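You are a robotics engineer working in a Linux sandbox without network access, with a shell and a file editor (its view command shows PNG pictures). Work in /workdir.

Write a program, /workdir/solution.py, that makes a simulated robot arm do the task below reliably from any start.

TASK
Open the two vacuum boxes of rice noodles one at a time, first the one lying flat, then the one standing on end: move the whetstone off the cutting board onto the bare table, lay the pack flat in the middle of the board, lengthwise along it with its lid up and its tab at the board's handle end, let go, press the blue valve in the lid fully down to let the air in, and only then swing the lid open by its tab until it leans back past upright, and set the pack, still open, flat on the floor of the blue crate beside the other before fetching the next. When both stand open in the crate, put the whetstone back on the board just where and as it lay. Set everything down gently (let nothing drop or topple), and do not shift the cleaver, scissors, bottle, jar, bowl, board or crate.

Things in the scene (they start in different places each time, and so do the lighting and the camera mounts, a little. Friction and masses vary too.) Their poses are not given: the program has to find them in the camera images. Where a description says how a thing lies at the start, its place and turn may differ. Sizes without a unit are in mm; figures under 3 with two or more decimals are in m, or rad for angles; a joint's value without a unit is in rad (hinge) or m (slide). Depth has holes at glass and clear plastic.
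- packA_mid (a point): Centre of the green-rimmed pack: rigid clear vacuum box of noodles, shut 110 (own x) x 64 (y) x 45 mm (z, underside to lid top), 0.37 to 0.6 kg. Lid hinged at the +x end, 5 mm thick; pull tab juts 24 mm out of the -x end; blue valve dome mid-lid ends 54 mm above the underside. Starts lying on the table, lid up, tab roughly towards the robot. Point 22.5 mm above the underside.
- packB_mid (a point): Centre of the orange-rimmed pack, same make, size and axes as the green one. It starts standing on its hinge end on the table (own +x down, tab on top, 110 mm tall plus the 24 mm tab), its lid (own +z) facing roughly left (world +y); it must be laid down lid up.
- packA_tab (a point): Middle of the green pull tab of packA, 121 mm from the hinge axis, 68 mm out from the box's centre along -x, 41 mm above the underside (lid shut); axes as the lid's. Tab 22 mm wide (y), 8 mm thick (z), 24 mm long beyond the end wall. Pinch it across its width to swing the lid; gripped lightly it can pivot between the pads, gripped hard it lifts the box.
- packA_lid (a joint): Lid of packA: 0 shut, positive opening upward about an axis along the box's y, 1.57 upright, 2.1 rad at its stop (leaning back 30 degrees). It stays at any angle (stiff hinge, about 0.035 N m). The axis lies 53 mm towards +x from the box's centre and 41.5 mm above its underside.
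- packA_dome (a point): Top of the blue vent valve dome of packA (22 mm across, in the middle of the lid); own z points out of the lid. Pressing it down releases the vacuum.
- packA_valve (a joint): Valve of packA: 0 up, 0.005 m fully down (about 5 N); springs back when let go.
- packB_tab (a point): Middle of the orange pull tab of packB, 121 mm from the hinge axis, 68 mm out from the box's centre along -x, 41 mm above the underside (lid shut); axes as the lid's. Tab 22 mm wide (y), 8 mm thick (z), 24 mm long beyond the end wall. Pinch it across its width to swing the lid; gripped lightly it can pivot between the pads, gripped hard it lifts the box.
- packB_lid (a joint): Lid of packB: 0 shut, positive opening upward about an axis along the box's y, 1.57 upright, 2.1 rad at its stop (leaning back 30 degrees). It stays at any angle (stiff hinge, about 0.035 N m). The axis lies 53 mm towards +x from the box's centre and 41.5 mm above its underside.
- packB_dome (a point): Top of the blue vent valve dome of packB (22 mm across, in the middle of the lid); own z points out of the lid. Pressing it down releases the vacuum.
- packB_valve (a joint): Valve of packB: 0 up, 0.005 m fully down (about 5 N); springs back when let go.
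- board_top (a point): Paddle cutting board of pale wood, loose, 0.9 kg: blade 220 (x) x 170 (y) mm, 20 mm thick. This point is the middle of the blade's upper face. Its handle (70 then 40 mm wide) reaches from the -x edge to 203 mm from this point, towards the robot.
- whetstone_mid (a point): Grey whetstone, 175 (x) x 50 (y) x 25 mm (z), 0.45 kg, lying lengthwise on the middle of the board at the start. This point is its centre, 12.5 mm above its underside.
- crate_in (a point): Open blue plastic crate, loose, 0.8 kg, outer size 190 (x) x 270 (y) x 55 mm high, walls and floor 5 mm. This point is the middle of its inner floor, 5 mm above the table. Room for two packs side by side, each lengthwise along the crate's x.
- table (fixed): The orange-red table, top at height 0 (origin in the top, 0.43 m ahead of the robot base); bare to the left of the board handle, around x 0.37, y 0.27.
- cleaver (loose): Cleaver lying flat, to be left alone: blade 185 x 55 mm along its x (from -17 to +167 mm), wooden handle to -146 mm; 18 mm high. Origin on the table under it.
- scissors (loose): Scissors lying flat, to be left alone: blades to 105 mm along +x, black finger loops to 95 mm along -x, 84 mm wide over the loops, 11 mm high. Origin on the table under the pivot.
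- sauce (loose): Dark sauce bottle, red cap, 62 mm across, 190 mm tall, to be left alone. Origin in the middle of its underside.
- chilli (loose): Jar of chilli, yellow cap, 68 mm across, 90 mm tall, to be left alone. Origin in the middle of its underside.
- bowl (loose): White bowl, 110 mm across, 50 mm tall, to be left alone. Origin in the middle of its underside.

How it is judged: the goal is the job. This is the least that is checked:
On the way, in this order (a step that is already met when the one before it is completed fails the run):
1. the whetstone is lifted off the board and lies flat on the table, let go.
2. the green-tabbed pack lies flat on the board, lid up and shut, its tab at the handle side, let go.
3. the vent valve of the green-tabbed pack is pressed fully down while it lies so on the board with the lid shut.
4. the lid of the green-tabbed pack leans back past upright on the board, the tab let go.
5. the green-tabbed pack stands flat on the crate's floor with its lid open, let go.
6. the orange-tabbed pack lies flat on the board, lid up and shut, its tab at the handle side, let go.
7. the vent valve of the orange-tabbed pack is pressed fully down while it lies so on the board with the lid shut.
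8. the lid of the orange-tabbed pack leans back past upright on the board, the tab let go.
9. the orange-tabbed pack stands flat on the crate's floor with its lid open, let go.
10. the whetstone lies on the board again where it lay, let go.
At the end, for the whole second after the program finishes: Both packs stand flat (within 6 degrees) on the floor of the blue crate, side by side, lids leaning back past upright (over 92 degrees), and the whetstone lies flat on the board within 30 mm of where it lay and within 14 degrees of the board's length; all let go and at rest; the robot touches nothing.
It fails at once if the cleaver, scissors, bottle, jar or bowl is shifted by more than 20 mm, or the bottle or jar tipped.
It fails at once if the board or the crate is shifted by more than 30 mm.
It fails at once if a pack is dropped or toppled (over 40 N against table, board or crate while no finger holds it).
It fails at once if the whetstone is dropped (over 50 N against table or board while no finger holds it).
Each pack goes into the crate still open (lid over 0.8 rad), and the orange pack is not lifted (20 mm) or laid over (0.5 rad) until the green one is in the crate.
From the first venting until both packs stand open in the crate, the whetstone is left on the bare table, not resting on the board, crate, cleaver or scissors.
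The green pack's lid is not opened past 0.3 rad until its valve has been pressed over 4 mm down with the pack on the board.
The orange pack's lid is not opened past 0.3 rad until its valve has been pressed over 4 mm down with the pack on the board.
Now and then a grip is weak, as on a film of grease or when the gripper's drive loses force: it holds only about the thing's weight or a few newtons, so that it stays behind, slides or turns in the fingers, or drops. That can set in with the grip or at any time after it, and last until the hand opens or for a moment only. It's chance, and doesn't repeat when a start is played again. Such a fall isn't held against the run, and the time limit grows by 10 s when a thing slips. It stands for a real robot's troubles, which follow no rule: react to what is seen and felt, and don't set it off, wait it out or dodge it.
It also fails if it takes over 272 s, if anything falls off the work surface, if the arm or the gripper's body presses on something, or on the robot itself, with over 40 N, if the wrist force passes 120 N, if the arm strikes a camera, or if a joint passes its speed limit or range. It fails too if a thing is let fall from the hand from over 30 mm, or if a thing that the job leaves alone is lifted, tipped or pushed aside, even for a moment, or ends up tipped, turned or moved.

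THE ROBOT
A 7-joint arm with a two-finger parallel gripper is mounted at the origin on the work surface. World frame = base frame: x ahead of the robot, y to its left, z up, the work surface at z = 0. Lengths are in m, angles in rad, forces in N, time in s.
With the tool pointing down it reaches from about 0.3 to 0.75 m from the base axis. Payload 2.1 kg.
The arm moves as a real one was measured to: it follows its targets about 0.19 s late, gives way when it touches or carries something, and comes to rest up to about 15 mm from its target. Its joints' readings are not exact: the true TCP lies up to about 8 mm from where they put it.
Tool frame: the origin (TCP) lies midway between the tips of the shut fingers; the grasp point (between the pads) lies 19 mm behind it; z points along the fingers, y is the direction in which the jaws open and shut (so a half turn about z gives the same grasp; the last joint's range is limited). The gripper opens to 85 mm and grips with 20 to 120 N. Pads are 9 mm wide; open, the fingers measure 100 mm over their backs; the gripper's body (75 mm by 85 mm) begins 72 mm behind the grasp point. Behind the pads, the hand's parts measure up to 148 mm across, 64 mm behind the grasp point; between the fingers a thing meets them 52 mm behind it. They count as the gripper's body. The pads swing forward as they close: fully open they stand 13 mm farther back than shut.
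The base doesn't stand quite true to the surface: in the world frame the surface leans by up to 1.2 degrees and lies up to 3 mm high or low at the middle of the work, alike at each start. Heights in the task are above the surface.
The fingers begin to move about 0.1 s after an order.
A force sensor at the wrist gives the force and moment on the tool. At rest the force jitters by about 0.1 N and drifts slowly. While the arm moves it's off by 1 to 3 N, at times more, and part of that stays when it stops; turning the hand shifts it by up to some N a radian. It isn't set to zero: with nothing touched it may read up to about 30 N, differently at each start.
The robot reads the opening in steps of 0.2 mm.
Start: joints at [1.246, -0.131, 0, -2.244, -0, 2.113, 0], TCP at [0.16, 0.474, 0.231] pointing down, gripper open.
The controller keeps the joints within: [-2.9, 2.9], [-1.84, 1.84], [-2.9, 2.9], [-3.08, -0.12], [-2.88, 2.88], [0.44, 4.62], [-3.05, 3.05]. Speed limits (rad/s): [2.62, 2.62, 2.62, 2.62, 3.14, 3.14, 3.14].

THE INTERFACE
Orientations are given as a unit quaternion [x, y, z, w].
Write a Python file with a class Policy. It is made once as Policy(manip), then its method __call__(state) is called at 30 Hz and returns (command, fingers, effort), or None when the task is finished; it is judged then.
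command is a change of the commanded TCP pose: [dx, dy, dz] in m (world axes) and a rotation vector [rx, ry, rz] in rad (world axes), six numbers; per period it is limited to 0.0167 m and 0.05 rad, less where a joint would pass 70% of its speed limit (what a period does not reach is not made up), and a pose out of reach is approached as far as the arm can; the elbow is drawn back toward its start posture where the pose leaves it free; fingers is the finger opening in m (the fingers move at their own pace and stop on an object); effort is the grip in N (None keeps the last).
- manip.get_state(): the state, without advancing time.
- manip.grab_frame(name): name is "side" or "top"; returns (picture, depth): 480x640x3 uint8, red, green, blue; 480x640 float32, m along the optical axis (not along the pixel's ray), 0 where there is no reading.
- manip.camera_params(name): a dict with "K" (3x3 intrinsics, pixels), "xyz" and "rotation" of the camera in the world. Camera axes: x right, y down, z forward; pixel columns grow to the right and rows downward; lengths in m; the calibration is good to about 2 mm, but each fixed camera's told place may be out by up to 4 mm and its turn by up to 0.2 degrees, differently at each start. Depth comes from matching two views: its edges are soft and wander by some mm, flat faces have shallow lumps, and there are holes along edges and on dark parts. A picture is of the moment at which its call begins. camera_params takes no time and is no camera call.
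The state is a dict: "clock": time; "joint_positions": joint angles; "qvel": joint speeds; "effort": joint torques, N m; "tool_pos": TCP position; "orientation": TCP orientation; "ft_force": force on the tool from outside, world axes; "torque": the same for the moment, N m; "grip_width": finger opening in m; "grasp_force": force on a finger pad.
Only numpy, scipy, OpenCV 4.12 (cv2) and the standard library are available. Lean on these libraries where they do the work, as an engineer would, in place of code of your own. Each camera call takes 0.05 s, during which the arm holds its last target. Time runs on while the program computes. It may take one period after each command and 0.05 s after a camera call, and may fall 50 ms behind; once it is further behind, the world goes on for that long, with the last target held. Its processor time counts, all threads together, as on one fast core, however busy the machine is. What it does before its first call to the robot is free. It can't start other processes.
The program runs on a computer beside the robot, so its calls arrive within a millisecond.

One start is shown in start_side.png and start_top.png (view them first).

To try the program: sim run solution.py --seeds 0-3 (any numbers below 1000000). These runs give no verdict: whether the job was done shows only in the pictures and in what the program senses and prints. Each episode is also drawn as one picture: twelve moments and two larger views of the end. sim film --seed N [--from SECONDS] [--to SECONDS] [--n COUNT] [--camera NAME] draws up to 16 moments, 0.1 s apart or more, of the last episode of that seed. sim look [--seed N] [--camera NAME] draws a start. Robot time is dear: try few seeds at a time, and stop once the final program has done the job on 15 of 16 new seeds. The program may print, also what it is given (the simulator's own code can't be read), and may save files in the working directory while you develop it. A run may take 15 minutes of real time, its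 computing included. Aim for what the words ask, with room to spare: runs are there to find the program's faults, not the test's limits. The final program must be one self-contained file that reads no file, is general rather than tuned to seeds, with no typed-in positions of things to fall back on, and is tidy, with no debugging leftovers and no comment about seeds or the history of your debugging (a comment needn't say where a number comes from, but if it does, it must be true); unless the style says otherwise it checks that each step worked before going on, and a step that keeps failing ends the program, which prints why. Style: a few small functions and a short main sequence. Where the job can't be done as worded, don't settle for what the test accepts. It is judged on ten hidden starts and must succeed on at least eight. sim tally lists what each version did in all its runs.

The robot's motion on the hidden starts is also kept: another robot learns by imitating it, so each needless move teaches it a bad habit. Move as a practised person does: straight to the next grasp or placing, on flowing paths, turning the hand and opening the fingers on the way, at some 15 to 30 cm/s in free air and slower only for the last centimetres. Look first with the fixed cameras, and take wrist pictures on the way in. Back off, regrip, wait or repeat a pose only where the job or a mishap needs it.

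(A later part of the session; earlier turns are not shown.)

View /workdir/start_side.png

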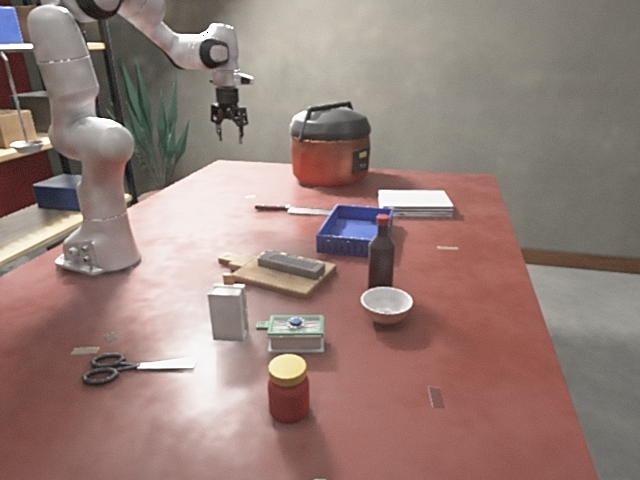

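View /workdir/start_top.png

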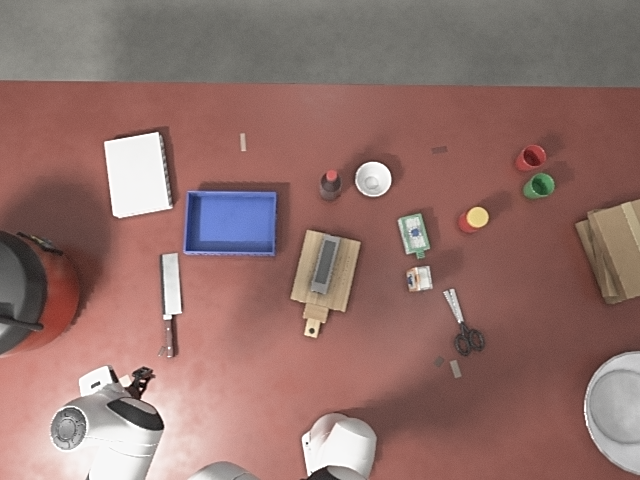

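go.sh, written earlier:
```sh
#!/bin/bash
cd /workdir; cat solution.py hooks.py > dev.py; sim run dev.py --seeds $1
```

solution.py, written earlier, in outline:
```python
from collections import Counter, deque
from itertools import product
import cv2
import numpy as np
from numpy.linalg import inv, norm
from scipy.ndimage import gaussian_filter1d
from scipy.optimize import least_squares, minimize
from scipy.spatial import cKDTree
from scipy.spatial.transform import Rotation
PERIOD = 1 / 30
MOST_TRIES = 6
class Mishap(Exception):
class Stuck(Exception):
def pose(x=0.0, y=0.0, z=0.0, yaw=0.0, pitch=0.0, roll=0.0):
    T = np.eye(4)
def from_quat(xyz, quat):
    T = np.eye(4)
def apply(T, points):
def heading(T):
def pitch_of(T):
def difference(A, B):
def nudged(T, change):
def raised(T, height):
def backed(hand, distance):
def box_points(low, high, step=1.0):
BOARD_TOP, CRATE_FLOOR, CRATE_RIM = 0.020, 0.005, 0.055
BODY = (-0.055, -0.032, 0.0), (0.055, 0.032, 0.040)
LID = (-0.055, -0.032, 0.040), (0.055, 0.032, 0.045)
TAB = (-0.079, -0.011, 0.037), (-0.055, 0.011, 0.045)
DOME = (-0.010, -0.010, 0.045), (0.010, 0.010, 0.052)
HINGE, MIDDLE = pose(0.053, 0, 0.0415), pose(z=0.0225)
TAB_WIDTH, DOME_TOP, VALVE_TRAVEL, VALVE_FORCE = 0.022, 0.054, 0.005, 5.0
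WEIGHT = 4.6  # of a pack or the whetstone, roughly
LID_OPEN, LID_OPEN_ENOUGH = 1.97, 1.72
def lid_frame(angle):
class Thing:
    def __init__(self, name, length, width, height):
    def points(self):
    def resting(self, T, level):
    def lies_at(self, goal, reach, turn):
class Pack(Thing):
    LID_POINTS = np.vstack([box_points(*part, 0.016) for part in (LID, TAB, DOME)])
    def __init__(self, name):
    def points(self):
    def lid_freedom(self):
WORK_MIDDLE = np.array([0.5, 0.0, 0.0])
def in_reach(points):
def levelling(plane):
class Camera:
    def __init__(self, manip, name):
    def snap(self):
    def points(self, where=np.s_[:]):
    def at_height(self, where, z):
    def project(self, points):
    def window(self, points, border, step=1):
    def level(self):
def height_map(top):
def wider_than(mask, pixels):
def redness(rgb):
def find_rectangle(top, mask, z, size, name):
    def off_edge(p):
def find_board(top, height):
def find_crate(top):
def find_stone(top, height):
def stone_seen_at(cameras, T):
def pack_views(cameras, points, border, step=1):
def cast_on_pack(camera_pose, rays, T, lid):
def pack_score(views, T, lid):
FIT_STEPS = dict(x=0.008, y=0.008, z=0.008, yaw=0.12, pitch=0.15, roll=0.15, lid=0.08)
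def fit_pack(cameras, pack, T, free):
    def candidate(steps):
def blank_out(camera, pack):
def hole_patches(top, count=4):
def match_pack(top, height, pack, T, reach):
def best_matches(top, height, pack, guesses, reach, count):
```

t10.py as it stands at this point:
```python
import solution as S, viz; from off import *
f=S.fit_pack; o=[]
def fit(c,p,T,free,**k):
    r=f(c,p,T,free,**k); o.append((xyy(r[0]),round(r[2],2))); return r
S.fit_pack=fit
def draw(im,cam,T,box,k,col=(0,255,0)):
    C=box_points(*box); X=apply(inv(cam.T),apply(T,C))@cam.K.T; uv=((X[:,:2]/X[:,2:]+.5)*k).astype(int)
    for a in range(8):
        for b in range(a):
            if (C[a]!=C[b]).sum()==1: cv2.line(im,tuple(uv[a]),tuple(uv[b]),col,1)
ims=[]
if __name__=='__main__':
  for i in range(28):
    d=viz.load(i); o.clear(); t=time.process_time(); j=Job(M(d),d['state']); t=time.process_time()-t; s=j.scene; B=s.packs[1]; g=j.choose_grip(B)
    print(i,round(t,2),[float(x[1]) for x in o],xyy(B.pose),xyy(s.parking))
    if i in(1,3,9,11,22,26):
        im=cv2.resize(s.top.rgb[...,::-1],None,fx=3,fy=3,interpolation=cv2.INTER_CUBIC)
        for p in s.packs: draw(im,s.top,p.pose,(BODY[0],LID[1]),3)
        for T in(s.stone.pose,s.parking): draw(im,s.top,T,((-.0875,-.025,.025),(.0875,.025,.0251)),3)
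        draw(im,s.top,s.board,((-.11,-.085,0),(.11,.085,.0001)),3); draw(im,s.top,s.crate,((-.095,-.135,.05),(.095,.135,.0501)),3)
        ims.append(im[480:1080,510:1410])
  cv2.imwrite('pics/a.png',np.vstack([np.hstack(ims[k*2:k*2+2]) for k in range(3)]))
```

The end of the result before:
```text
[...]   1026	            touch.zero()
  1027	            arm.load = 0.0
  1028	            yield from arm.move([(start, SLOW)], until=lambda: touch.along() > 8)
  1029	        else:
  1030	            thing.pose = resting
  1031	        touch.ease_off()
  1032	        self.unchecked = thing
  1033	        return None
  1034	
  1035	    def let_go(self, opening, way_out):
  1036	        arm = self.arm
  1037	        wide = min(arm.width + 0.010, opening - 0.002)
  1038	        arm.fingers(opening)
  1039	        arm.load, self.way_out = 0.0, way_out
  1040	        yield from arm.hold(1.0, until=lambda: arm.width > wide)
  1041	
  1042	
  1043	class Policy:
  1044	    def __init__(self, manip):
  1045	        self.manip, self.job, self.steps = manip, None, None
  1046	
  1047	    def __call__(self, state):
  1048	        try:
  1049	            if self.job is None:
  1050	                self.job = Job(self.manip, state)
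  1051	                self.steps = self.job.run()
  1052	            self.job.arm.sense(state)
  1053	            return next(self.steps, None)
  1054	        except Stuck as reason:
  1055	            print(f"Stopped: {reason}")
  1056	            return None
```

```bash
cd /workdir && cat t10.py && sed -i 's/j.choose_grip(B)/choose_grip(s,B)/' t10.py && OMP_NUM_THREADS=1 python3 t10.py 2>&1 | tail -40; cat go.sh hooks.py audit.py
```

```text
import solution as S, viz; from off import *
f=S.fit_pack; o=[]
def fit(c,p,T,free,**k):
    r=f(c,p,T,free,**k); o.append((xyy(r[0]),round(r[2],2))); return r
S.fit_pack=fit
def draw(im,cam,T,box,k,col=(0,255,0)):
    C=box_points(*box); X=apply(inv(cam.T),apply(T,C))@cam.K.T; uv=((X[:,:2]/X[:,2:]+.5)*k).astype(int)
    for a in range(8):
        for b in range(a):
            if (C[a]!=C[b]).sum()==1: cv2.line(im,tuple(uv[a]),tuple(uv[b]),col,1)
ims=[]
if __name__=='__main__':
  for i in range(28):
    d=viz.load(i); o.clear(); t=time.process_time(); j=Job(M(d),d['state']); t=time.process_time()-t; s=j.scene; B=s.packs[1]; g=j.choose_grip(B)
    print(i,round(t,2),[float(x[1]) for x in o],xyy(B.pose),xyy(s.parking))
    if i in(1,3,9,11,22,26):
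        im=cv2.resize(s.top.rgb[...,::-1],None,fx=3,fy=3,interpolation=cv2.INTER_CUBIC)
        for p in s.packs: draw(im,s.top,p.pose,(BODY[0],LID[1]),3)
        for T in(s.stone.pose,s.parking): draw(im,s.top,T,((-.0875,-.025,.025),(.0875,.025,.0251)),3)
        draw(im,s.top,s.board,((-.11,-.085,0),(.11,.085,.0001)),3); draw(im,s.top,s.crate,((-.095,-.135,.05),(.095,.135,.0501)),3)
        ims.append(im[480:1080,510:1410])
  cv2.imwrite('pics/a.png',np.vstack([np.hstack(ims[k*2:k*2+2]) for k in range(3)]))
0 0.37 [0.8, 0.81, 0.81, 0.75, 0.81, 0.79, 0.81, 0.88, 0.78, 0.85] [ 0.452 -0.252  1.422] [ 0.428  0.19  -0.36 ]
1 0.4 [0.87, 0.86, 0.87, 0.77, 0.8, 0.82, 0.83, 0.9, 0.81, 0.88] [ 0.609 -0.274  1.522] [0.398 0.188 0.043]
2 0.4 [0.86, 0.86, 0.86, 0.8, 0.81, 0.82, 0.82, 0.9, 0.83, 0.87] [ 0.428 -0.245  1.591] [ 0.338  0.238 -0.285]
3 0.38 [0.87, 0.87, 0.87, 0.77, 0.8, 0.8, 0.8, 0.95, 0.82, 0.9] [ 0.558 -0.344  1.951] [ 0.396  0.142 -0.283]
4 0.39 [0.78, 0.78, 0.78, 0.75, 0.84, 0.84, 0.84, 0.89, 0.75, 0.88] [ 0.618 -0.239  1.411] [ 0.33   0.203 -0.297]
5 0.39 [0.85, 0.85, 0.84, 0.75, 0.82, 0.82, 0.82, 0.96, 0.8, 0.91] [ 0.509 -0.239  1.9  ] [ 0.377  0.262 -0.281]
6 0.38 [0.83, 0.83, 0.83, 0.73, 0.86, 0.87, 0.87, 0.95, 0.78, 0.92] [ 0.539 -0.303  1.877] [ 0.335  0.2   -0.214]
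7 0.36 [0.9, 0.9, 0.9, 0.8, 0.82, 0.82, 0.81, 0.9, 0.84, 0.88] [ 0.463 -0.282  1.651] [ 0.351  0.203 -0.282]
8 0.38 [0.84, 0.84, 0.84, 0.76, 0.86, 0.85, 0.85, 0.84, 0.78, 0.84] [ 0.45  -0.253  1.325] [ 0.348  0.221 -0.024]
9 0.38 [0.86, 0.86, 0.86, 0.78, 0.89, 0.88, 0.89, 0.91, 0.81, 0.91] [ 0.489 -0.317  1.791] [0.337 0.214 0.14 ]
10 0.34 [0.81, 0.81, 0.82, 0.77, 0.88, 0.89, 0.89, 0.96, 0.79, 0.93] [ 0.673 -0.247  1.855] [ 0.346  0.286 -0.163]
11 0.35 [0.8, 0.79, 0.79, 0.75, 0.81, 0.81, 0.81, 0.92, 0.77, 0.88] [ 0.604 -0.304  1.629] [ 0.331  0.219 -0.377]
12 0.35 [0.82, 0.8, 0.82, 0.74, 0.89, 0.89, 0.89, 0.95, 0.78, 0.92] [ 0.69  -0.188  1.634] [ 0.349  0.214 -0.432]
13 0.41 [0.81, 0.79, 0.79, 0.76, 0.83, 0.83, 0.84, 0.92, 0.78, 0.89] [ 0.684 -0.223  1.493] [ 0.367  0.183 -0.32 ]
14 0.39 [0.85, 0.85, 0.85, 0.77, 0.84, 0.85, 0.84, 0.93, 0.81, 0.9] [ 0.688 -0.202  1.552] [0.343 0.227 0.115]
15 0.34 [0.83, 0.83, 0.83, 0.74, 0.91, 0.91, 0.9, 0.92, 0.78, 0.93] [ 0.696 -0.225  1.917] [ 0.344  0.319 -0.331]
16 0.35 [0.8, 0.81, 0.81, 0.74, 0.91, 0.91, 0.91, 0.91, 0.72, 0.92] [ 0.591 -0.274  1.883] [0.403 0.213 0.041]
17 0.35 [0.86, 0.87, 0.87, 0.73, 0.92, 0.92, 0.92, 0.88, 0.8, 0.89] [ 0.656 -0.176  1.301] [ 0.342  0.27  -0.223]
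18 0.36 [0.85, 0.85, 0.85, 0.8, 0.88, 0.88, 0.88, 0.88, 0.82, 0.88] [ 0.644 -0.247  1.278] [ 0.37   0.219 -0.194]
19 0.38 [0.84, 0.85, 0.84, 0.78, 0.85, 0.86, 0.85, 0.92, 0.81, 0.9] [ 0.661 -0.275  1.512] [ 0.33   0.193 -0.382]
20 0.37 [0.85, 0.84, 0.84, 0.79, 0.83, 0.83, 0.83, 0.9, 0.81, 0.88] [ 0.46  -0.305  1.682] [ 0.353  0.144 -0.065]
21 0.35 [0.78, 0.78, 0.78, 0.77, 0.87, 0.86, 0.87, 0.9, 0.78, 0.89] [ 0.671 -0.257  1.337] [ 0.371  0.151 -0.151]
22 0.33 [0.83, 0.83, 0.84, 0.8, 0.85, 0.86, 0.87, 0.94, 0.81, 0.91] [ 0.705 -0.191  1.864] [ 0.365  0.163 -0.022]
23 0.35 [0.84, 0.85, 0.83, 0.77, 0.91, 0.9, 0.86, 0.91, 0.79, 0.91] [ 0.668 -0.24   1.432] [ 0.341  0.166 -0.378]
24 0.37 [0.84, 0.84, 0.84, 0.75, 0.83, 0.84, 0.81, 0.89, 0.79, 0.87] [ 0.521 -0.309  1.588] [ 0.404  0.169 -0.148]
25 0.35 [0.8, 0.79, 0.8, 0.77, 0.84, 0.83, 0.83, 0.86, 0.76, 0.85] [ 0.425 -0.307  1.44 ] [ 0.372  0.13  -0.136]
26 0.38 [0.81, 0.81, 0.81, 0.76, 0.86, 0.86, 0.86, 0.91, 0.78, 0.88] [ 0.642 -0.202  1.348] [0.377 0.247 0.082]
27 0.37 [0.83, 0.82, 0.82, 0.78, 0.84, 0.84, 0.82, 0.91, 0.8, 0.88] [ 0.676 -0.165  1.451] [ 0.387  0.175 -0.323]
#!/bin/bash
cd /workdir; cat solution.py hooks.py > dev.py; sim run dev.py --seeds $1

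# ---- development hooks
import pickle as _pk, time as _time, glob as _glob, traceback as _tb
np.set_printoptions(precision=3,suppress=True,linewidth=170)
_L={'log':[],'pics':[],'ev':[]}; _S={}
def _now(): return _S['job'].arm.state['clock'] if 'job' in _S else 0
def _say(*a): _L['ev'].append((_now(),' '.join(map(str,a))))
def _d(T): return np.array([*T[:3,3]*1e3,*np.degrees([heading(T),pitch_of(T),np.arcsin(T[2,1])])]).round(1)
_fit=fit_pack
def fit_pack(cams,pack,T,free,**k):
    t=_time.process_time(); r=_fit(cams,pack,T,free,**k); _say('  fit',pack.name,[c.name for c in cams],free,_d(r[0]),'d',_d(r[0])-_d(T),'lid %.2f match %.2f cpu %.3f'%(r[1],r[2],_time.process_time()-t))
    _L['pics'].append(dict(t=_now(),cams=[(c.name,c.T,c.K,c.rgb,c.depth) for c in cams],T0=T,T=r[0],lid=r[1],free=free,hand=_S['job'].arm.hand if 'job' in _S else None)); return r
_he=hand_error
def hand_error(side,hand):
    e=_he(side,hand); _say('  hand',((e+_S['job'].arm.offset)*1e3).round(1),'at',hand[:3,3]); return e
_ns=Job.next_step
def _next(self):
    _S['job']=self; s=_ns(self); _S['step']=s and (s[0].__name__,s[1].name); _say('STEP',s and (s[0].__name__,s[1].name)); return s
Job.next_step=_next
_P=Policy
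class Policy(_P):
    def __call__(self,state):
        try: r=super().__call__(state)
        except Exception: print(_tb.format_exc()); r=None
        if r is not None and '_inject' in globals(): r=_inject(self.job,r)
        if self.job:
            a=self.job.arm; _L['log'].append(dict(state,hand=a.hand,target=a.target,old=a.targets[0],sent=a.sent,trim=a.trim.copy(),offset=a.offset.copy(),opening=a.opening))
        if r is None:
            if self.job:
                s=self.job.scene; s.snap(); _L['end']=[(c.name,c.T,c.K,c.rgb,c.depth) for c in s.cameras]
                _L['scene']=dict(board=s.board,crate=s.crate,home=s.stone_home,slots=[s.slot(p) for p in s.packs],packs=[(p.pose,p.lid) for p in s.packs])
            n=len(_glob.glob('/workdir/data/run_*'))
            while True:
                try: f=open('/workdir/data/run_%d.pkl'%n,'xb'); break
                except FileExistsError: n+=1
            _pk.dump(_L,f); f.close(); print('log',n)
        return r
import sys,pickle; from solution import *; import solution as S
np.set_printoptions(precision=1,suppress=True,linewidth=170)
ims=[]
for n in sys.argv[1:]:
    L=pickle.load(open(f'data/run_{n}.pkl','rb')); log=L['log']; g=lambda k:np.array([l[k] for l in log]); t=g('clock')
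    E=np.array([norm(difference(l['old'],l['hand'])[:3]) for l in log])*1e3; F=g('ft_force')-log[0]['ft_force']; Q=g('joint_positions')
    ms=[float(e.split('match ')[1].split()[0]) for tt,e in L['ev'] if 'match' in e and tt>0]
    steps=[e for _,e in L['ev'] if e.startswith('STEP')]
    lids=[float(p[1]) for p in L['scene']['packs']]
    print(n,'T %.0f steps %d'%(t[-1],len(steps)),'err %.0f@%.1f'%(E.max(),t[E.argmax()]),'F %.0f@%.1f'%(norm(F,axis=1).max(),t[norm(F,axis=1).argmax()]),'qv %.2f'%abs(g('qvel')).max(),'q6 %.2f q4 %.2f'%(Q[:,5].max(),Q[:,3].min()),'match %.2f'%min(ms or [0]),'lids %.2f %.2f'%tuple(lids),'slot',[difference(p[0],s)[:2]*1e3 for p,s in zip(L['scene']['packs'],L['scene']['slots'])],'off',log[-1]['offset']*1e3)
    a={c[0]:c for p in L['pics'][:4] for c in p['cams']}; e={c[0]:c for c in L['end']}
    row=[]
    for nm,sl in(('top',np.s_[130:380,140:520]),('side',np.s_[170:420,80:460])):
        A,B=a[nm][3][sl][...,::-1],e[nm][3][sl][...,::-1]; row+=[B,cv2.convertScaleAbs(cv2.absdiff(cv2.GaussianBlur(A,(3,3),0),cv2.GaussianBlur(B,(3,3),0)),alpha=3)]
    im=np.hstack(row); cv2.putText(im,n,(5,25),0,.8,(255,255,255),2); ims.append(im)
cv2.imwrite('pics/b.png',np.vstack(ims[:8]))
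```

```bash
cd /workdir && md5sum solution.py && sim run solution.py --seeds 100-103
```

```text
0e4404185f49cc490fef532a1cd8a82d  solution.py
seed 100: ran (54.8 s, 0.32 s of it while the program computed)
  peaks (forces smoothed over 0.04 s; joint_speed as a share of its limit): {'wrist_N': 16.58, 'joint_speed': 0.44}
seed 101: ran (59.86 s, 0.44 s of it while the program computed)
  peaks (forces smoothed over 0.04 s; joint_speed as a share of its limit): {'wrist_N': 14.85, 'joint_speed': 0.48}
  printed:
    the grip on the orange pack gave way at the lift
seed 102: ran (55.73 s, 0.31 s of it while the program computed)
  peaks (forces smoothed over 0.04 s; joint_speed as a share of its limit): {'wrist_N': 16.06, 'joint_speed': 0.41}
seed 103: ran (55.78 s, 0.46 s of it while the program computed)
  peaks (forces smoothed over 0.04 s; joint_speed as a share of its limit): {'wrist_N': 14.77, 'joint_speed': 0.42}
seed 100 drawn, picture: /workdir/pics/film_49_100.png
seed 101 drawn, picture: /workdir/pics/film_49_101.png
seed 102 drawn, picture: /workdir/pics/film_49_102.png
seed 103 drawn, picture: /workdir/pics/film_49_103.png
4 run
```

View /workdir/pics/film_49_100.png

View /workdir/pics/film_49_101.png

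View /workdir/pics/film_49_102.png

View /workdir/pics/film_49_103.png

```bash
cd /workdir && sim tally | tail -2
```

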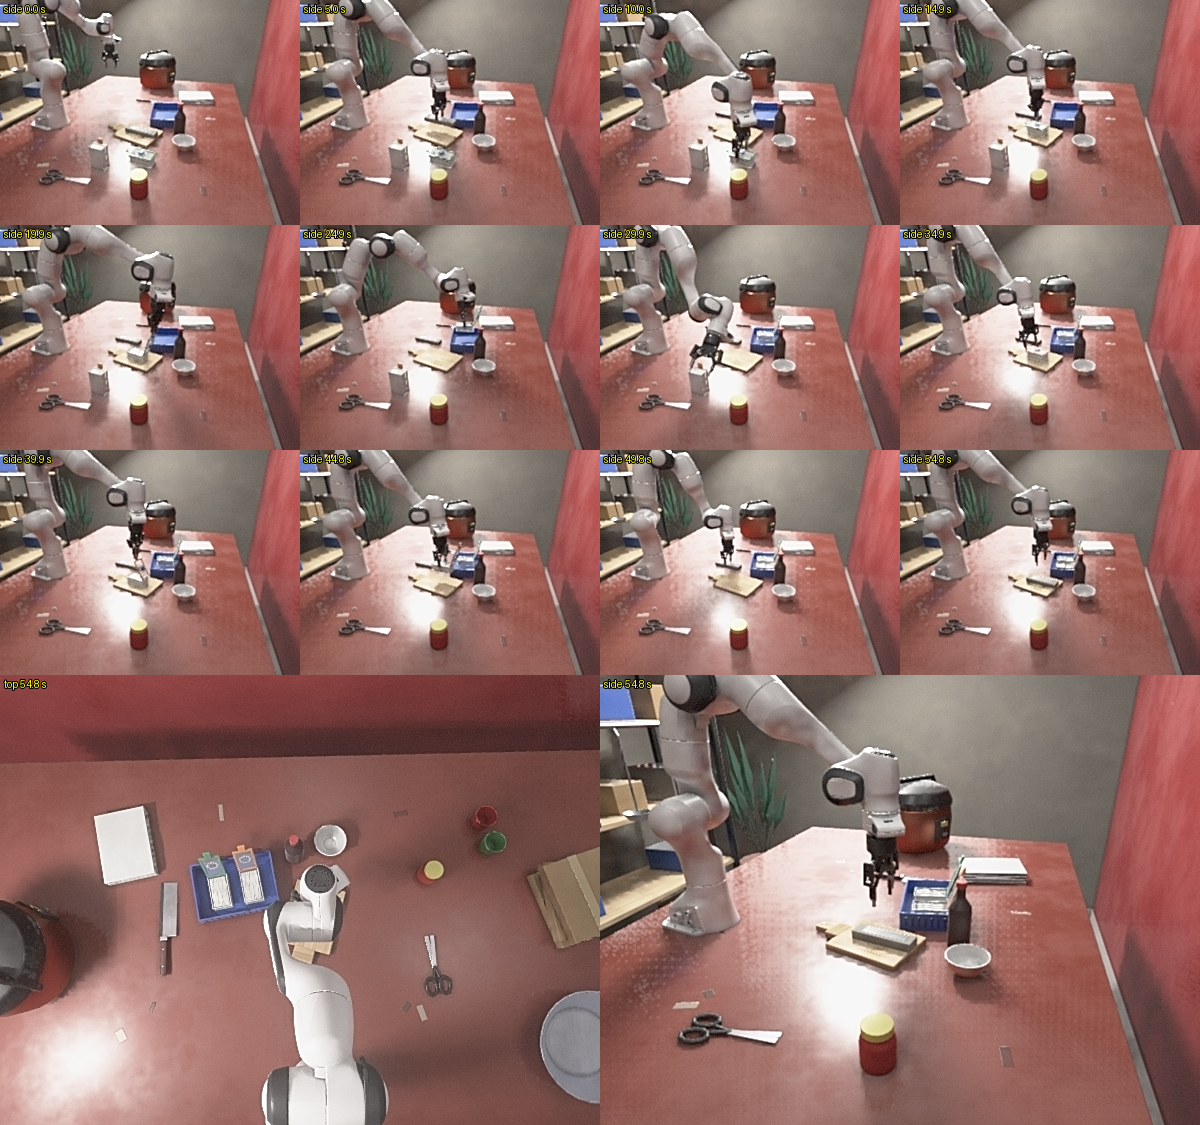

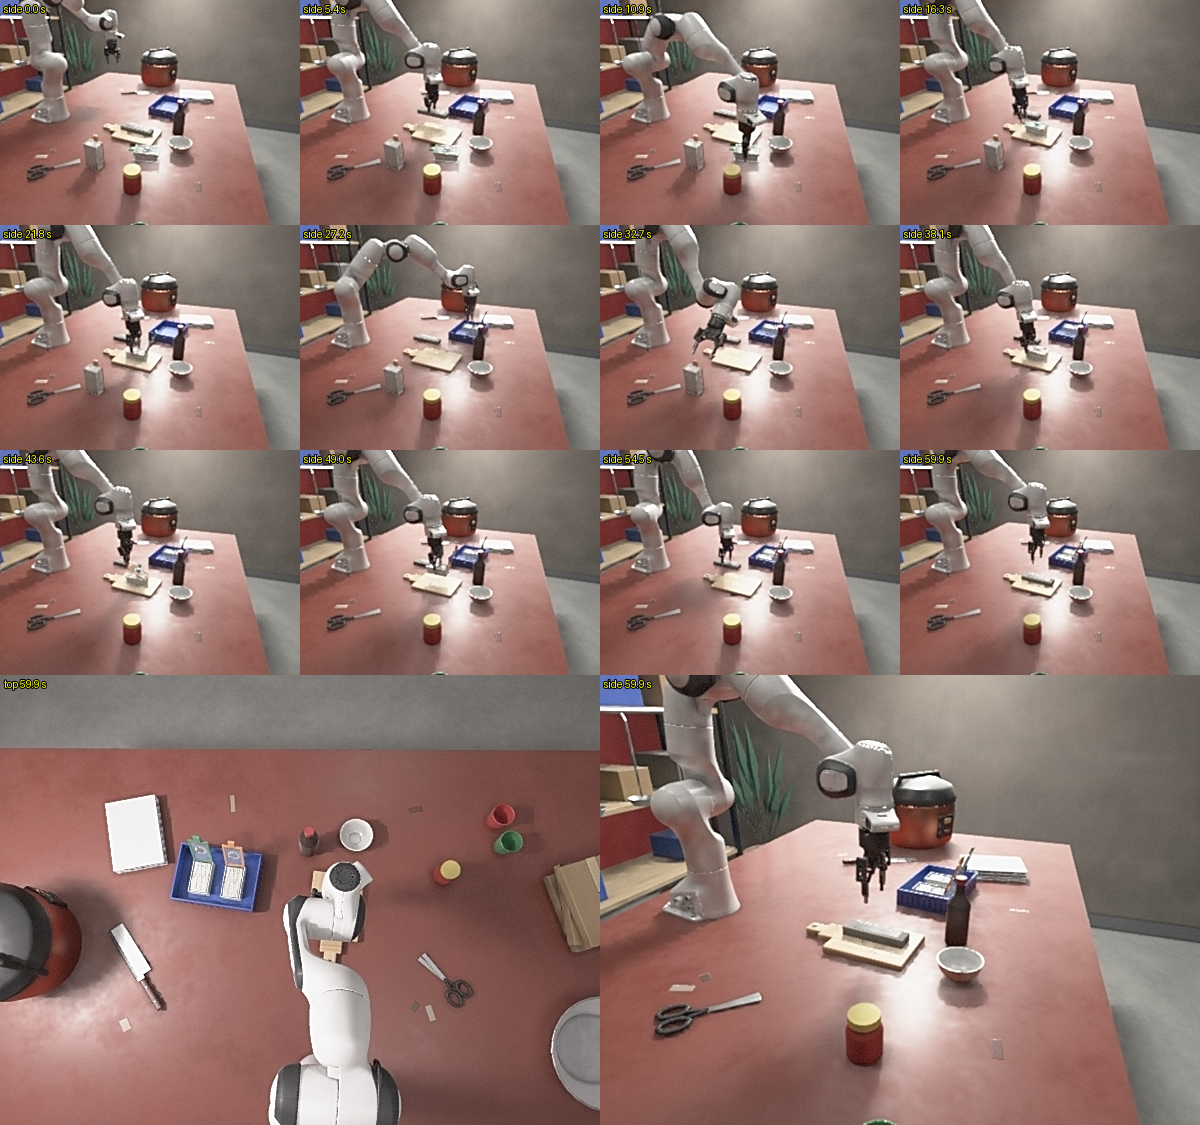

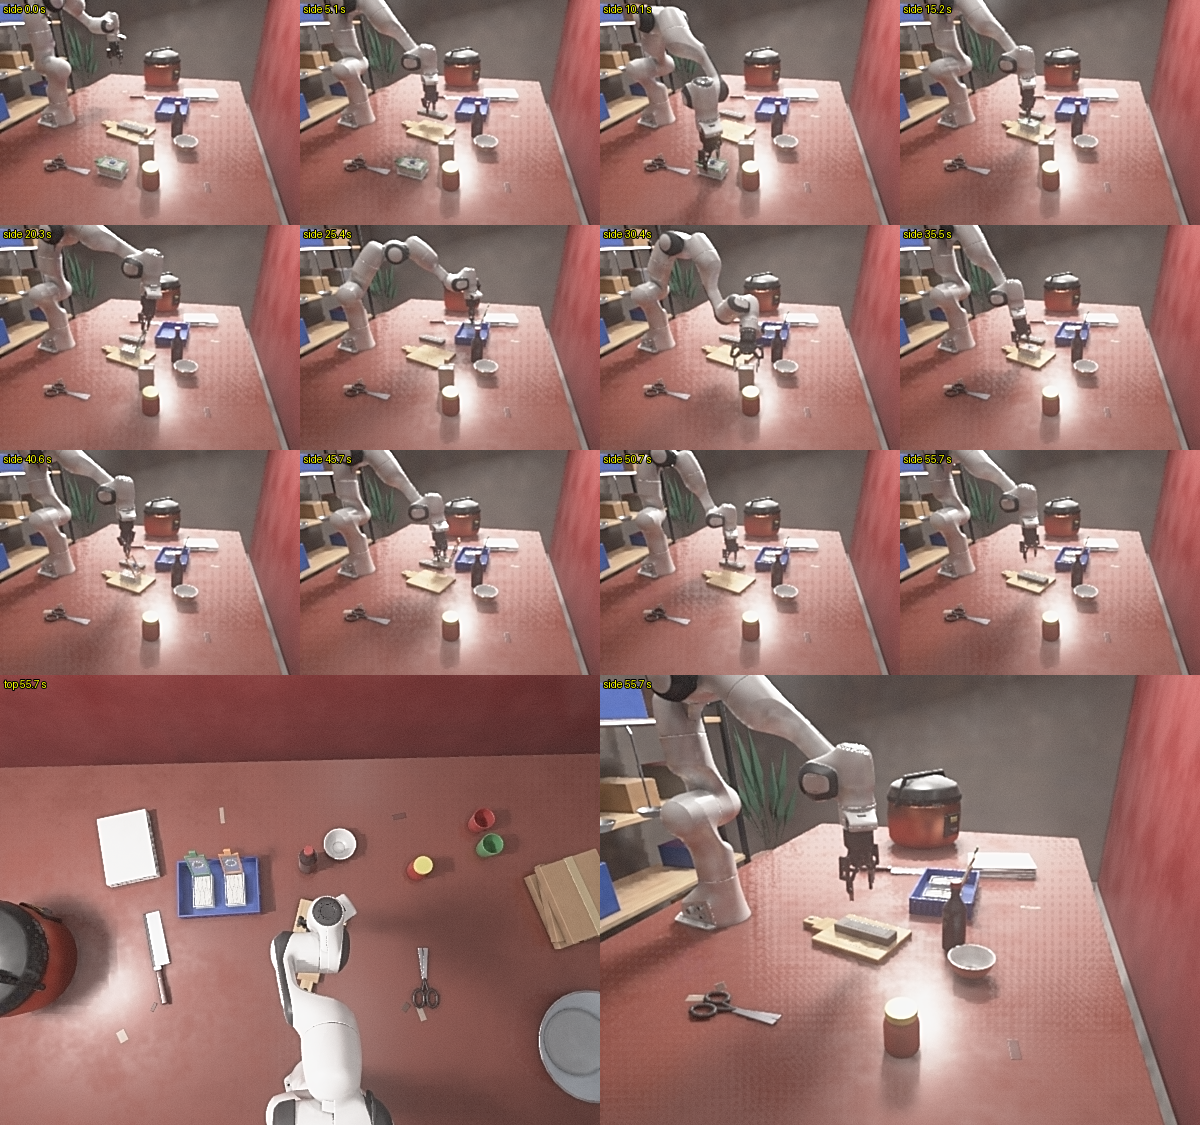

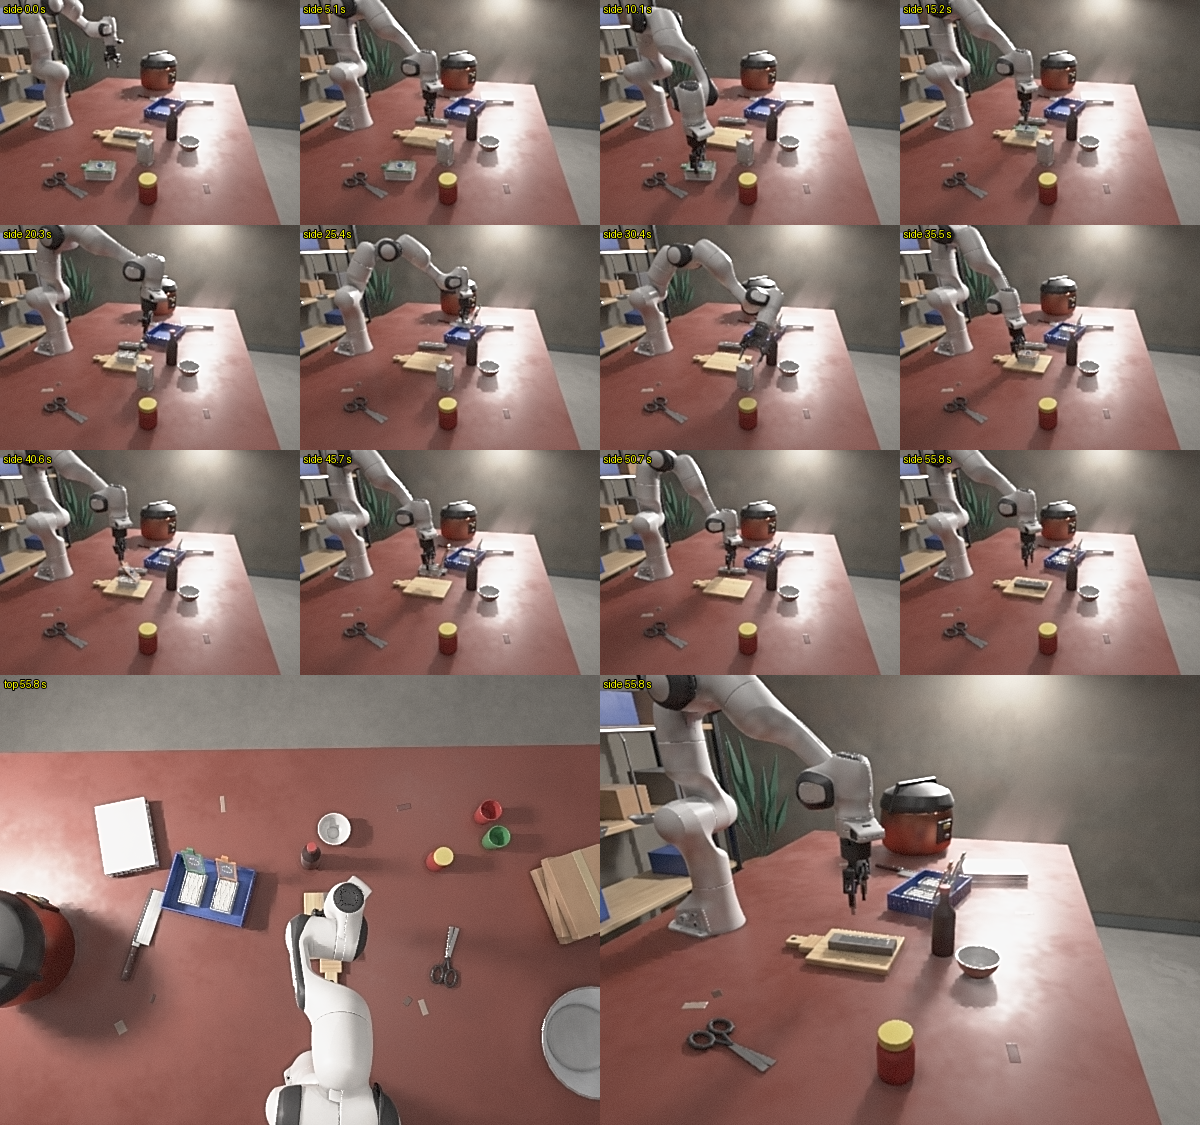

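```text
version 9, dev.py: 4 runs, on seeds 7-10; peak wrist force 22 N, highest fall 58 mm, largest shift of a thing to be left alone 254 mm
version 10, solution.py as it stands: 4 runs, on seeds 100-103; peak wrist force 17 N, highest fall 0 mm, largest shift of a thing to be left alone 7 mm
```

```bash
cd /workdir && for s in 100 101 102 103; do sim film --seed $s --n 2 --camera side; done; python3 -c "
import cv2,glob,os
for f in sorted(glob.glob('pics/film*'),key=os.path.getmtime)[-4:]: print(f,cv2.imread(f).shape)"
```

```text
picture: /workdir/pics/part_3_100.png
picture: /workdir/pics/part_4_101.png
picture: /workdir/pics/part_5_102.png
picture: /workdir/pics/part_6_103.png
pics/film_49_100.png (1125, 1200, 3)
pics/film_49_101.png (1125, 1200, 3)
pics/film_49_102.png (1125, 1200, 3)
pics/film_49_103.png (1125, 1200, 3)
```

```bash
cd /workdir && python3 -c "
import cv2,numpy as np
R=[]
for f in ['pics/part_3_100.png','pics/part_4_101.png','pics/part_5_102.png','pics/part_6_103.png']:
    im=cv2.imread(f); print(im.shape)
"
```

View /workdir/pics/part_4_101.png

```text
(450, 1200, 3)
(450, 1200, 3)
(450, 1200, 3)
(450, 1200, 3)
```

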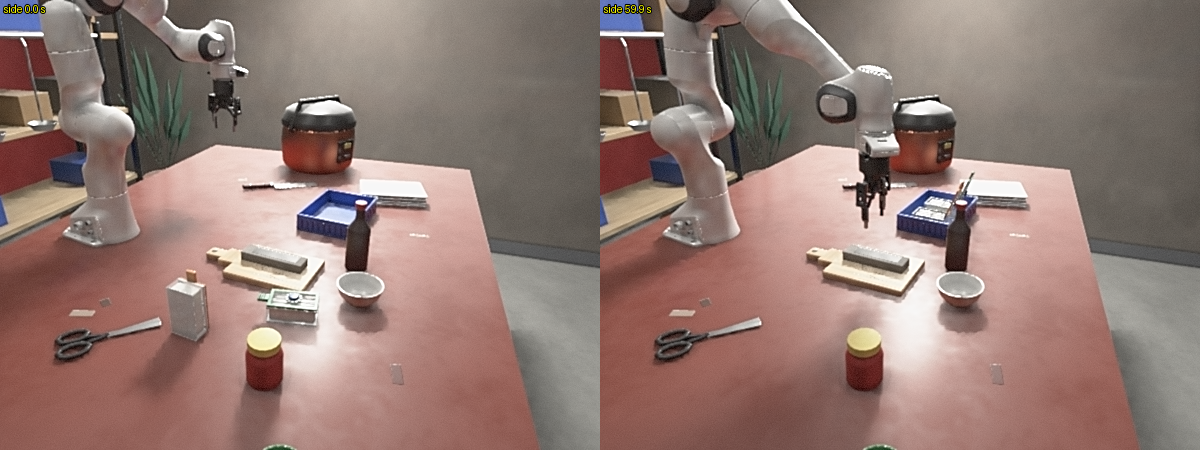

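```bash
cd /workdir && cat > dif.py <<'E'
import cv2,numpy as np,sys
R=[]
for f in sys.argv[1:]:
    im=cv2.imread(f); A,B=im[:,:600],im[:,600:]
    sl=np.s_[175:325,180:400]
    d=cv2.convertScaleAbs(cv2.absdiff(cv2.GaussianBlur(A,(3,3),0),cv2.GaussianBlur(B,(3,3),0)),alpha=3)
    R.append(cv2.resize(np.hstack([A[sl],B[sl],d[sl]]),None,fx=2,fy=2,interpolation=cv2.INTER_CUBIC))
cv2.imwrite('pics/a.png',np.vstack(R))
E
python3 dif.py pics/part_3_100.png pics/part_4_101.png pics/part_5_102.png pics/part_6_103.png
```

View /workdir/pics/a.png

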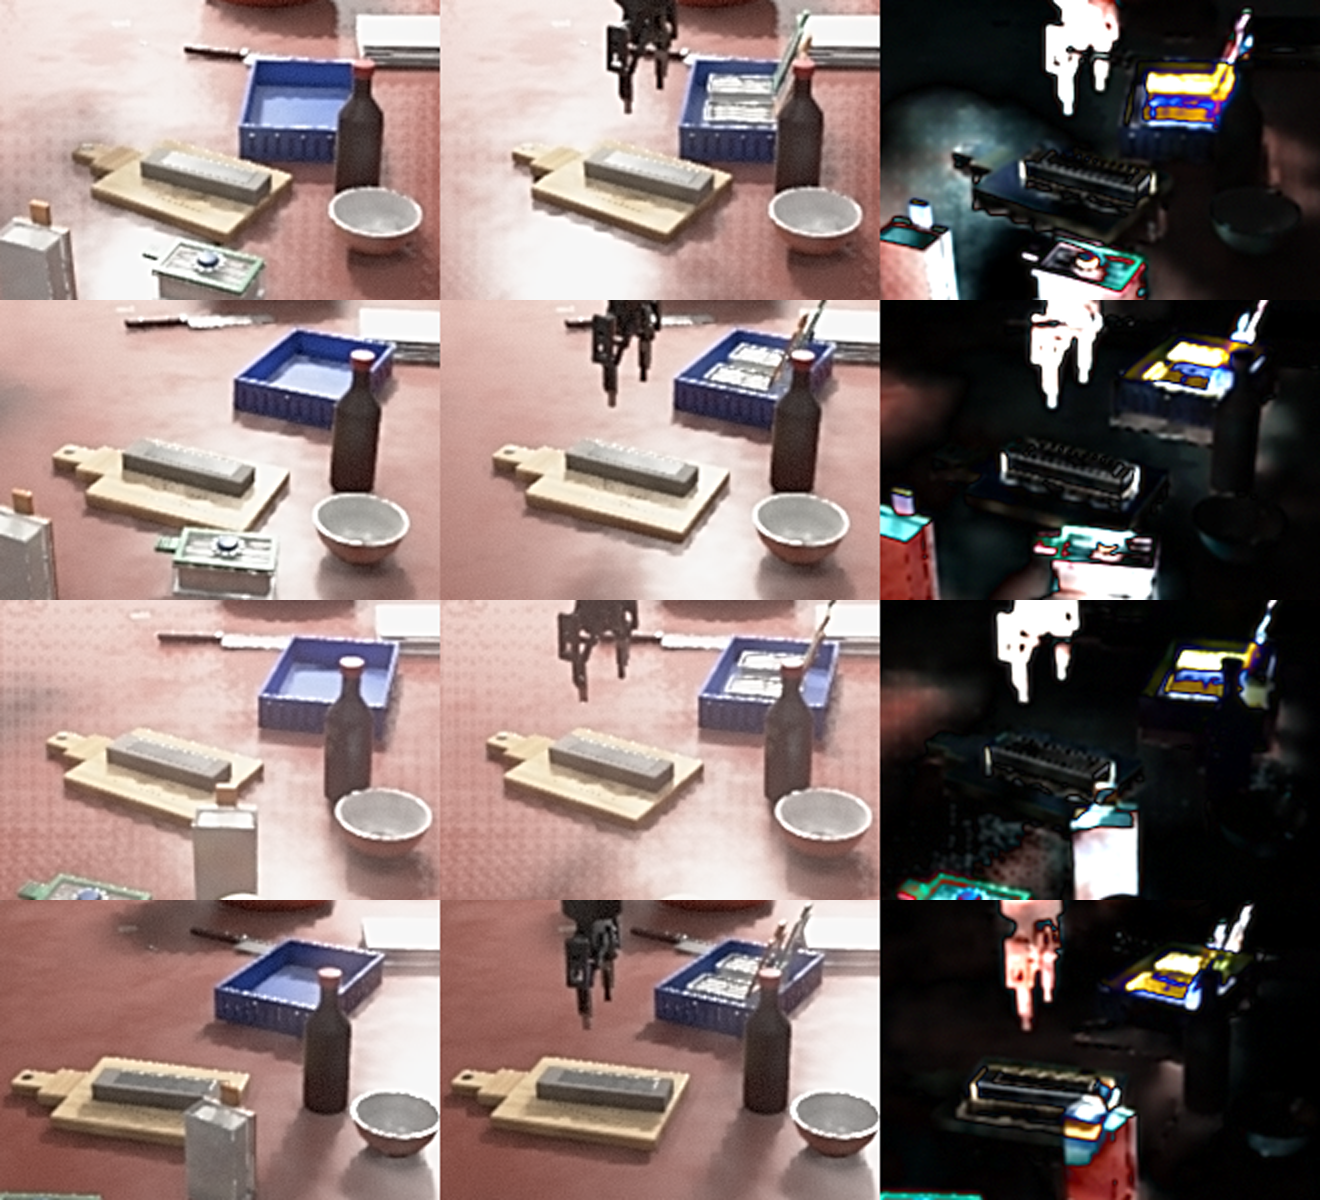

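```bash
cd /workdir && cat > t17.py <<'E'
import pickle; from solution import *
np.set_printoptions(precision=1,suppress=True,linewidth=170)
for n in range(3,16):
    L=pickle.load(open(f'data/run_{n}.pkl','rb')); log=L['log']; home=L['scene']['home']
    st=[(t,e) for t,e in L['ev'] if e.startswith('STEP')]
    print('run',n,len(st))
    for i,(t,e) in enumerate(st[:-1]):
        if 'transfer' in e and 'whet' in e:
            seg=[l for l in log if t<=l['clock']<=st[i+1][0]]
            k=[j for j,l in enumerate(seg) if l['grasp_force']>3 and abs(l['grip_width']-.05)<.005]
            if not k: continue
            out=[]
            for j in(k[0],k[0]+4,k[-1]-8,k[-1]):
                l=seg[j]; R=home[:3,:3].T
                raw=l['hand'].copy(); raw[:3,3]-=l['offset']
                out.append(f"{R@((raw@PAD_MIDDLE)[:3,3]-home[:3,3])*1e3} e{R@difference(l['hand'],l['old'])[:3]*1e3}")
            print('   ',' | '.join(out),'off',R@seg[k[0]+4]['offset']*1e3,R@l['offset']*1e3)
E
python3 t17.py
```

```text
run 3 12
    [ 5.4 -7.9 27.6] e[-0.3 -0.8 -1.4] | [ 5.9 -6.7 29.4] e[0.2 0.4 0.4] | [-223.   135.3    9.7] e[1.2 0.8 0.7] | [-222.5  136.     7.4] e[ 0.1  0.1 -0.9] off [-5.7  7.  -0. ] [-5.4  6.4 -0. ]
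    [-222.4  137.    13.6] e[0.9 1.4 0.2] | [-222.6  136.7   14.2] e[0.7 1.2 0.8] | [ 7.4 -4.5 35.2] e[1.2 1.1 3.4] | [ 7.7 -4.5 34. ] e[ 0. -0. -0.] off [-5.9  5.4 -4.4] [-5.5  5.6 -4.4]
run 4 12
    [ 6.4 -1.4 28.4] e[ 0.2  0.7 -0.6] | [ 6.6 -1.7 29.3] e[0.4 0.4 0.3] | [-208.3  137.4   10.6] e[-0.5 -0.7 -0.4] | [-205.6  139.1    8.2] e[0.1 0.2 0.1] off [-6.3  2.   0. ] [-6.7  1.4 -0. ]
    [-206.3  138.6   10.3] e[2.1 1.1 1. ] | [-206.4  138.4   10.6] e[2.  0.9 1.2] | [ 9.  -0.5 31.9] e[0.7 1.6 3.8] | [ 9.3 -0.6 30.8] e[-0.  0. -0.] off [-6.5  2.1 -0.3] [-6.3  2.  -0.3]
run 5 12
    [ 9.9  0.7 28.6] e[ 0.2 -0.1 -0.3] | [ 9.9  1.  29.7] e[0.2 0.2 0.7] | [-216.8  161.2   11.8] e[1.  0.7 0.6] | [-216.6  162.3    8.2] e[0.1 0.2 0.1] off [-9.8 -0.8  0. ] [-9.9 -1.4  0. ]
    [-216.7  162.3   13.9] e[1.7 0.9 0.8] | [-217.   162.2   14.1] e[1.5 0.8 1. ] | [10.8  4.4 36.7] e[0.2 2.5 0. ] | [11.6  3.8 34.6] e[ 0.3 -0.2 -0.9] off [-9.4 -2.3 -4.1] [-9.1 -1.9 -4.2]
run 6 12
    [ 5.3 -5.8 28.6] e[-0.4 -0.1 -0.4] | [ 6.  -4.9 30.2] e[0.3 0.7 1.2] | [-148.1  214.3   10.7] e[1.9 0.3 1. ] | [-147.6  214.6    8.2] e[ 0.1  0.1 -0.9] off [-5.8  5.7 -0. ] [-6.   5.2 -0. ]
    [-148.5  214.8   13.6] e[ 1.6 -0.2  0.8] | [-148.8  215.1   13.8] e[1.3 0.1 1.1] | [ 8.2 -3.5 34.9] e[1.4 0.8 2.8] | [ 8.4 -3.6 33.7] e[-0.  0. -0.] off [-5.9  4.3 -3.7] [-5.7  4.3 -3.7]
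run 7 12
    [ 3.9 -1.4 27.7] e[-1.2  0.  -1.3] | [ 4.4 -1.4 29. ] e[-0.7 -0.  -0. ] | [-263.9  225.    10.4] e[ 0.3  0.8 -0. ] | [-264.6  225.6    7.1] e[0.1 0.4 0.1] off [-5.1  1.4 -0. ] [-4.4  0.9 -0. ]
    [-263.2  225.8   14.5] e[1.1 1.2 0.9] | [-263.3  225.9   14.7] e[1.  1.3 1.2] | [ 5.7  0.9 38. ] e[0.7 1.6 1. ] | [ 6.5  0.1 35.3] e[ 0.1 -0.  -0.9] off [-3.6  0.4 -4.6] [-4.1  0.7 -4.6]
run 8 9
    [ 5.1  2.6 30.3] e[-0.3  0.8 -0.7] | [ 5.5  2.3 31.4] e[0.1 0.5 0.4] | [-211.2  166.8   12.2] e[0.7 0.4 0.7] | [-210.3  168.1    9.6] e[-0.1 -0.1 -0.3] off [-5.4 -1.8  0. ] [-5.5 -2.9  0. ]
run 9 11
    [ 3.  -3.6 29.5] e[-0.4 -0.4 -1.5] | [ 2.5 -4.  30.8] e[-1.  -0.7 -0.2] | [-215.6  154.6   12. ] e[0.7 0.2 0.4] | [-214.3  155.1    9.6] e[-0.1 -0.  -0.3] off [-3.4  3.3 -0. ] [-3.1  2.7 -0. ]
run 10 14
    [ 3.8 -0.3 29.7] e[-0.7  0.1 -1.3] | [ 4.2 -0.6 30.9] e[-0.3 -0.2 -0.1] | [ 3.8 -0.8 30.4] e[-0.7 -0.4 -0.6] | [ 3.4  0.6 37.1] e[-0.3  0.4 -2.6] off [-4.5  0.4  0. ] [-4.5  0.4  0. ]
    [ 3.3  5.3 27.5] e[-0.1 -0.6 -0.3] | [ 3.4  5.7 28.1] e[-0.1 -0.3  0.3] | [-203.6  149.5   11.5] e[0.9 1.9 1.1] | [-203.7  149.3    7. ] e[0.2 0.3 0.1] off [-4.5  0.1  0. ] [-5.1 -0.2 -0. ]
    [-202.5  149.4   17.1] e[1.6 1.4 0.7] | [-202.6  149.3   17.4] e[1.5 1.3 1. ] | [ 7.8  1.7 38.8] e[0.4 1.2 3.8] | [ 8.2  1.6 37.5] e[-0.  0. -0.] off [-5.3 -0.6 -5.4] [-6.  -0.5 -5.4]
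run 11 16
    [ 2.5 -3.6 29.6] e[ 0.3 -0.2 -1.4] | [ 1.8 -4.4 30.5] e[-0.4 -1.  -0.5] | [-45.2  70.7  85.3] e[0.1 1.1 3.3] | [-84.2 125.1  77.8] e[-1.4 -2.2  1.3] off [-2.2  3.5  0. ] [-2.2  3.5  0. ]
    [-99.7 127.2  14.1] e[1.  2.7 0. ] | [-99.4 126.4  14.9] e[1.3 1.9 0.8] | [-111.6  169.4   15.3] e[-0.5 -3.2 -1.6] | [-110.9  171.6   14.9] e[-0.1  0.  -0.3] off [-1.7  3.2  0. ] [-1.5  2.7  0. ]
    [-110.   173.2   16. ] e[ 1.9 -0.7  0.9] | [-110.7  173.9   16.3] e[1.2 0.1 1.2] | [ 3.9  0.  38.4] e[1.1 1.7 0.5] | [ 4.4 -1.  35.5] e[ 0.2 -0.1 -0.9] off [-1.6  1.5 -4.1] [-1.6  1.7 -4.1]
run 12 13
    [ 4.2 -5.7 29.5] e[-1.4 -0.3 -1.5] | [ 4.7 -5.8 30.9] e[-1.  -0.3 -0.1] | [-217.   243.4   12.6] e[1.6 1.5 0.9] | [-217.6  244.1    8.3] e[0.2 0.3 0.1] off [-5.7  5.4 -0. ] [-5.5  5.2 -0. ]
    [-216.1  244.1   15.3] e[1.1 1.  1. ] | [-216.2  244.1   15.6] e[1.  1.  1.2] | [ 7.2 -1.8 39.1] e[ 0.4  2.3 -0.4] | [ 7.9 -2.6 37. ] e[ 0.2 -0.4 -0.8] off [-5.9  4.  -3.3] [-5.8  4.1 -3.3]
run 13 12
    [ 7.3 -6.4 30.4] e[ 0.7 -0.6 -0.6] | [ 7.5 -5.8 31.5] e[0.9 0.  0.5] | [-120.7  214.7   11.5] e[ 1.7 -0.1  0.8] | [-119.7  215.     9. ] e[ 0.1  0.1 -0.9] off [-6.7  5.8  0. ] [-7.4  5.6 -0. ]
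run 14 17
    [ 6.6  0.3 30.5] e[ 0.2  0.7 -0.4] | [ 6.8 -0.  31.5] e[0.4 0.3 0.5] | [ 7.1  0.2 31.9] e[0.7 0.6 0.9] | [ 6.6 -0.2 32.2] e[ 0.3  0.1 -3. ] off [-6.5  0.3  0. ] [-6.5  0.3  0. ]
    [ 5.7 -0.4 29.9] e[-0.6 -0.1 -1.1] | [ 5.7 -0.6 30.7] e[-0.6 -0.3 -0.3] | [-164.7  157.7   12.4] e[-0.3 -1.8 -0.9] | [-163.5  161.    10.2] e[0.1 0.  0.1] off [-6.3  0.3  0. ] [-6.8 -0.5  0. ]
    [-163.2  161.4   13.4] e[1.6 1.3 0.9] | [-163.3  161.3   13.7] e[1.5 1.1 1.2] | [ 8.8  1.6 34.6] e[1.1 0.9 1. ] | [ 9.2  1.6 33.4] e[ 0.4 -0.  -1. ] off [-6.  -1.3 -1.5] [-6.3 -0.7 -1.5]
run 15 16
    [ 1.   2.2 29.7] e[-0.7  0.6 -1.3] | [ 0.6  1.1 30.8] e[-1.  -0.5 -0.2] | [-123.3  198.7   12.8] e[ 0.4 -0.5  0.3] | [-121.4  199.9    9.9] e[0.2 0.1 0.1] off [-1.7 -1.6  0. ] [-2.3 -2.2 -0. ]
    [-120.3  200.3   14.4] e[1.9 0.1 0.8] | [-120.6  200.6   14.7] e[1.6 0.4 1.1] | [-56.5  96.5  88.6] e[-1.7  1.5  1.5] | [-21.9  44.4  78.3] e[-0.9  1.7  0.5] off [-2.7 -3.3 -2.6] [-2.7 -3.3 -2.6]
    [-10.8  31.4  33.7] e[-0.5  0.2 -0.6] | [-10.9  30.8  34.5] e[-0.5 -0.5  0.3] | [ 4.3  3.2 35.4] e[1.9 0.9 2.3] | [ 4.5  2.8 33.7] e[ 0.3 -0.  -1. ] off [-2.7 -2.5 -2.6] [-3.  -2.4 -2.6]
```

```bash
cd /workdir && cat > t18.py <<'E'
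import pickle; from solution import *
np.set_printoptions(precision=1,suppress=True,linewidth=170)
for n in [3,4,5,6,7,10,11,12,14,15]:
    L=pickle.load(open(f'data/run_{n}.pkl','rb')); home=L['scene']['home']
    a={c[0]:c for p in L['pics'][:4] for c in p['cams']}; e={c[0]:c for c in L['end']}
    o=[]
    for c in (a['side'],e['side']):
        _,T,K,rgb,d=c; v,u=np.mgrid[:480,:640]; P=apply(inv(home)@T,(np.dstack([u,v,np.ones_like(u)])@inv(K).T*d[...,None]).reshape(-1,3))
        m=(abs(P[:,0])<.11)&(abs(P[:,1])<.045)&(P[:,2]>.012)&(P[:,2]<.04)&(abs(redness(rgb)).ravel()<25)
        o.append(np.percentile(P[m,:2],[3,97],axis=0).mean(0)*1e3)
    print(n,o[0],o[1],o[1]-o[0])
E
python3 t18.py
```

```text
3 [ 8.1 -3.8] [10.8 -0.6] [2.7 3.3]
4 [ 8.1 -0. ] [12.9 -1.3] [ 4.8 -1.3]
5 [ 7.8 -1.9] [11.7  0.7] [3.9 2.6]
6 [ 4.1 -1.8] [ 8.1 -2.5] [ 4.  -0.7]
7 [8.2 0.1] [10.8  1. ] [2.6 0.9]
10 [ 7.9 -2.2] [10.5 -0.3] [2.6 1.9]
11 [6.7 1.3] [5.6 3.3] [-1.1  2.1]
12 [5.6 2.2] [7.2 5.1] [1.5 2.9]
14 [3.5 4.5] [4.7 4. ] [ 1.2 -0.6]
15 [6.4 4.7] [8.3 4.2] [ 1.9 -0.5]
```

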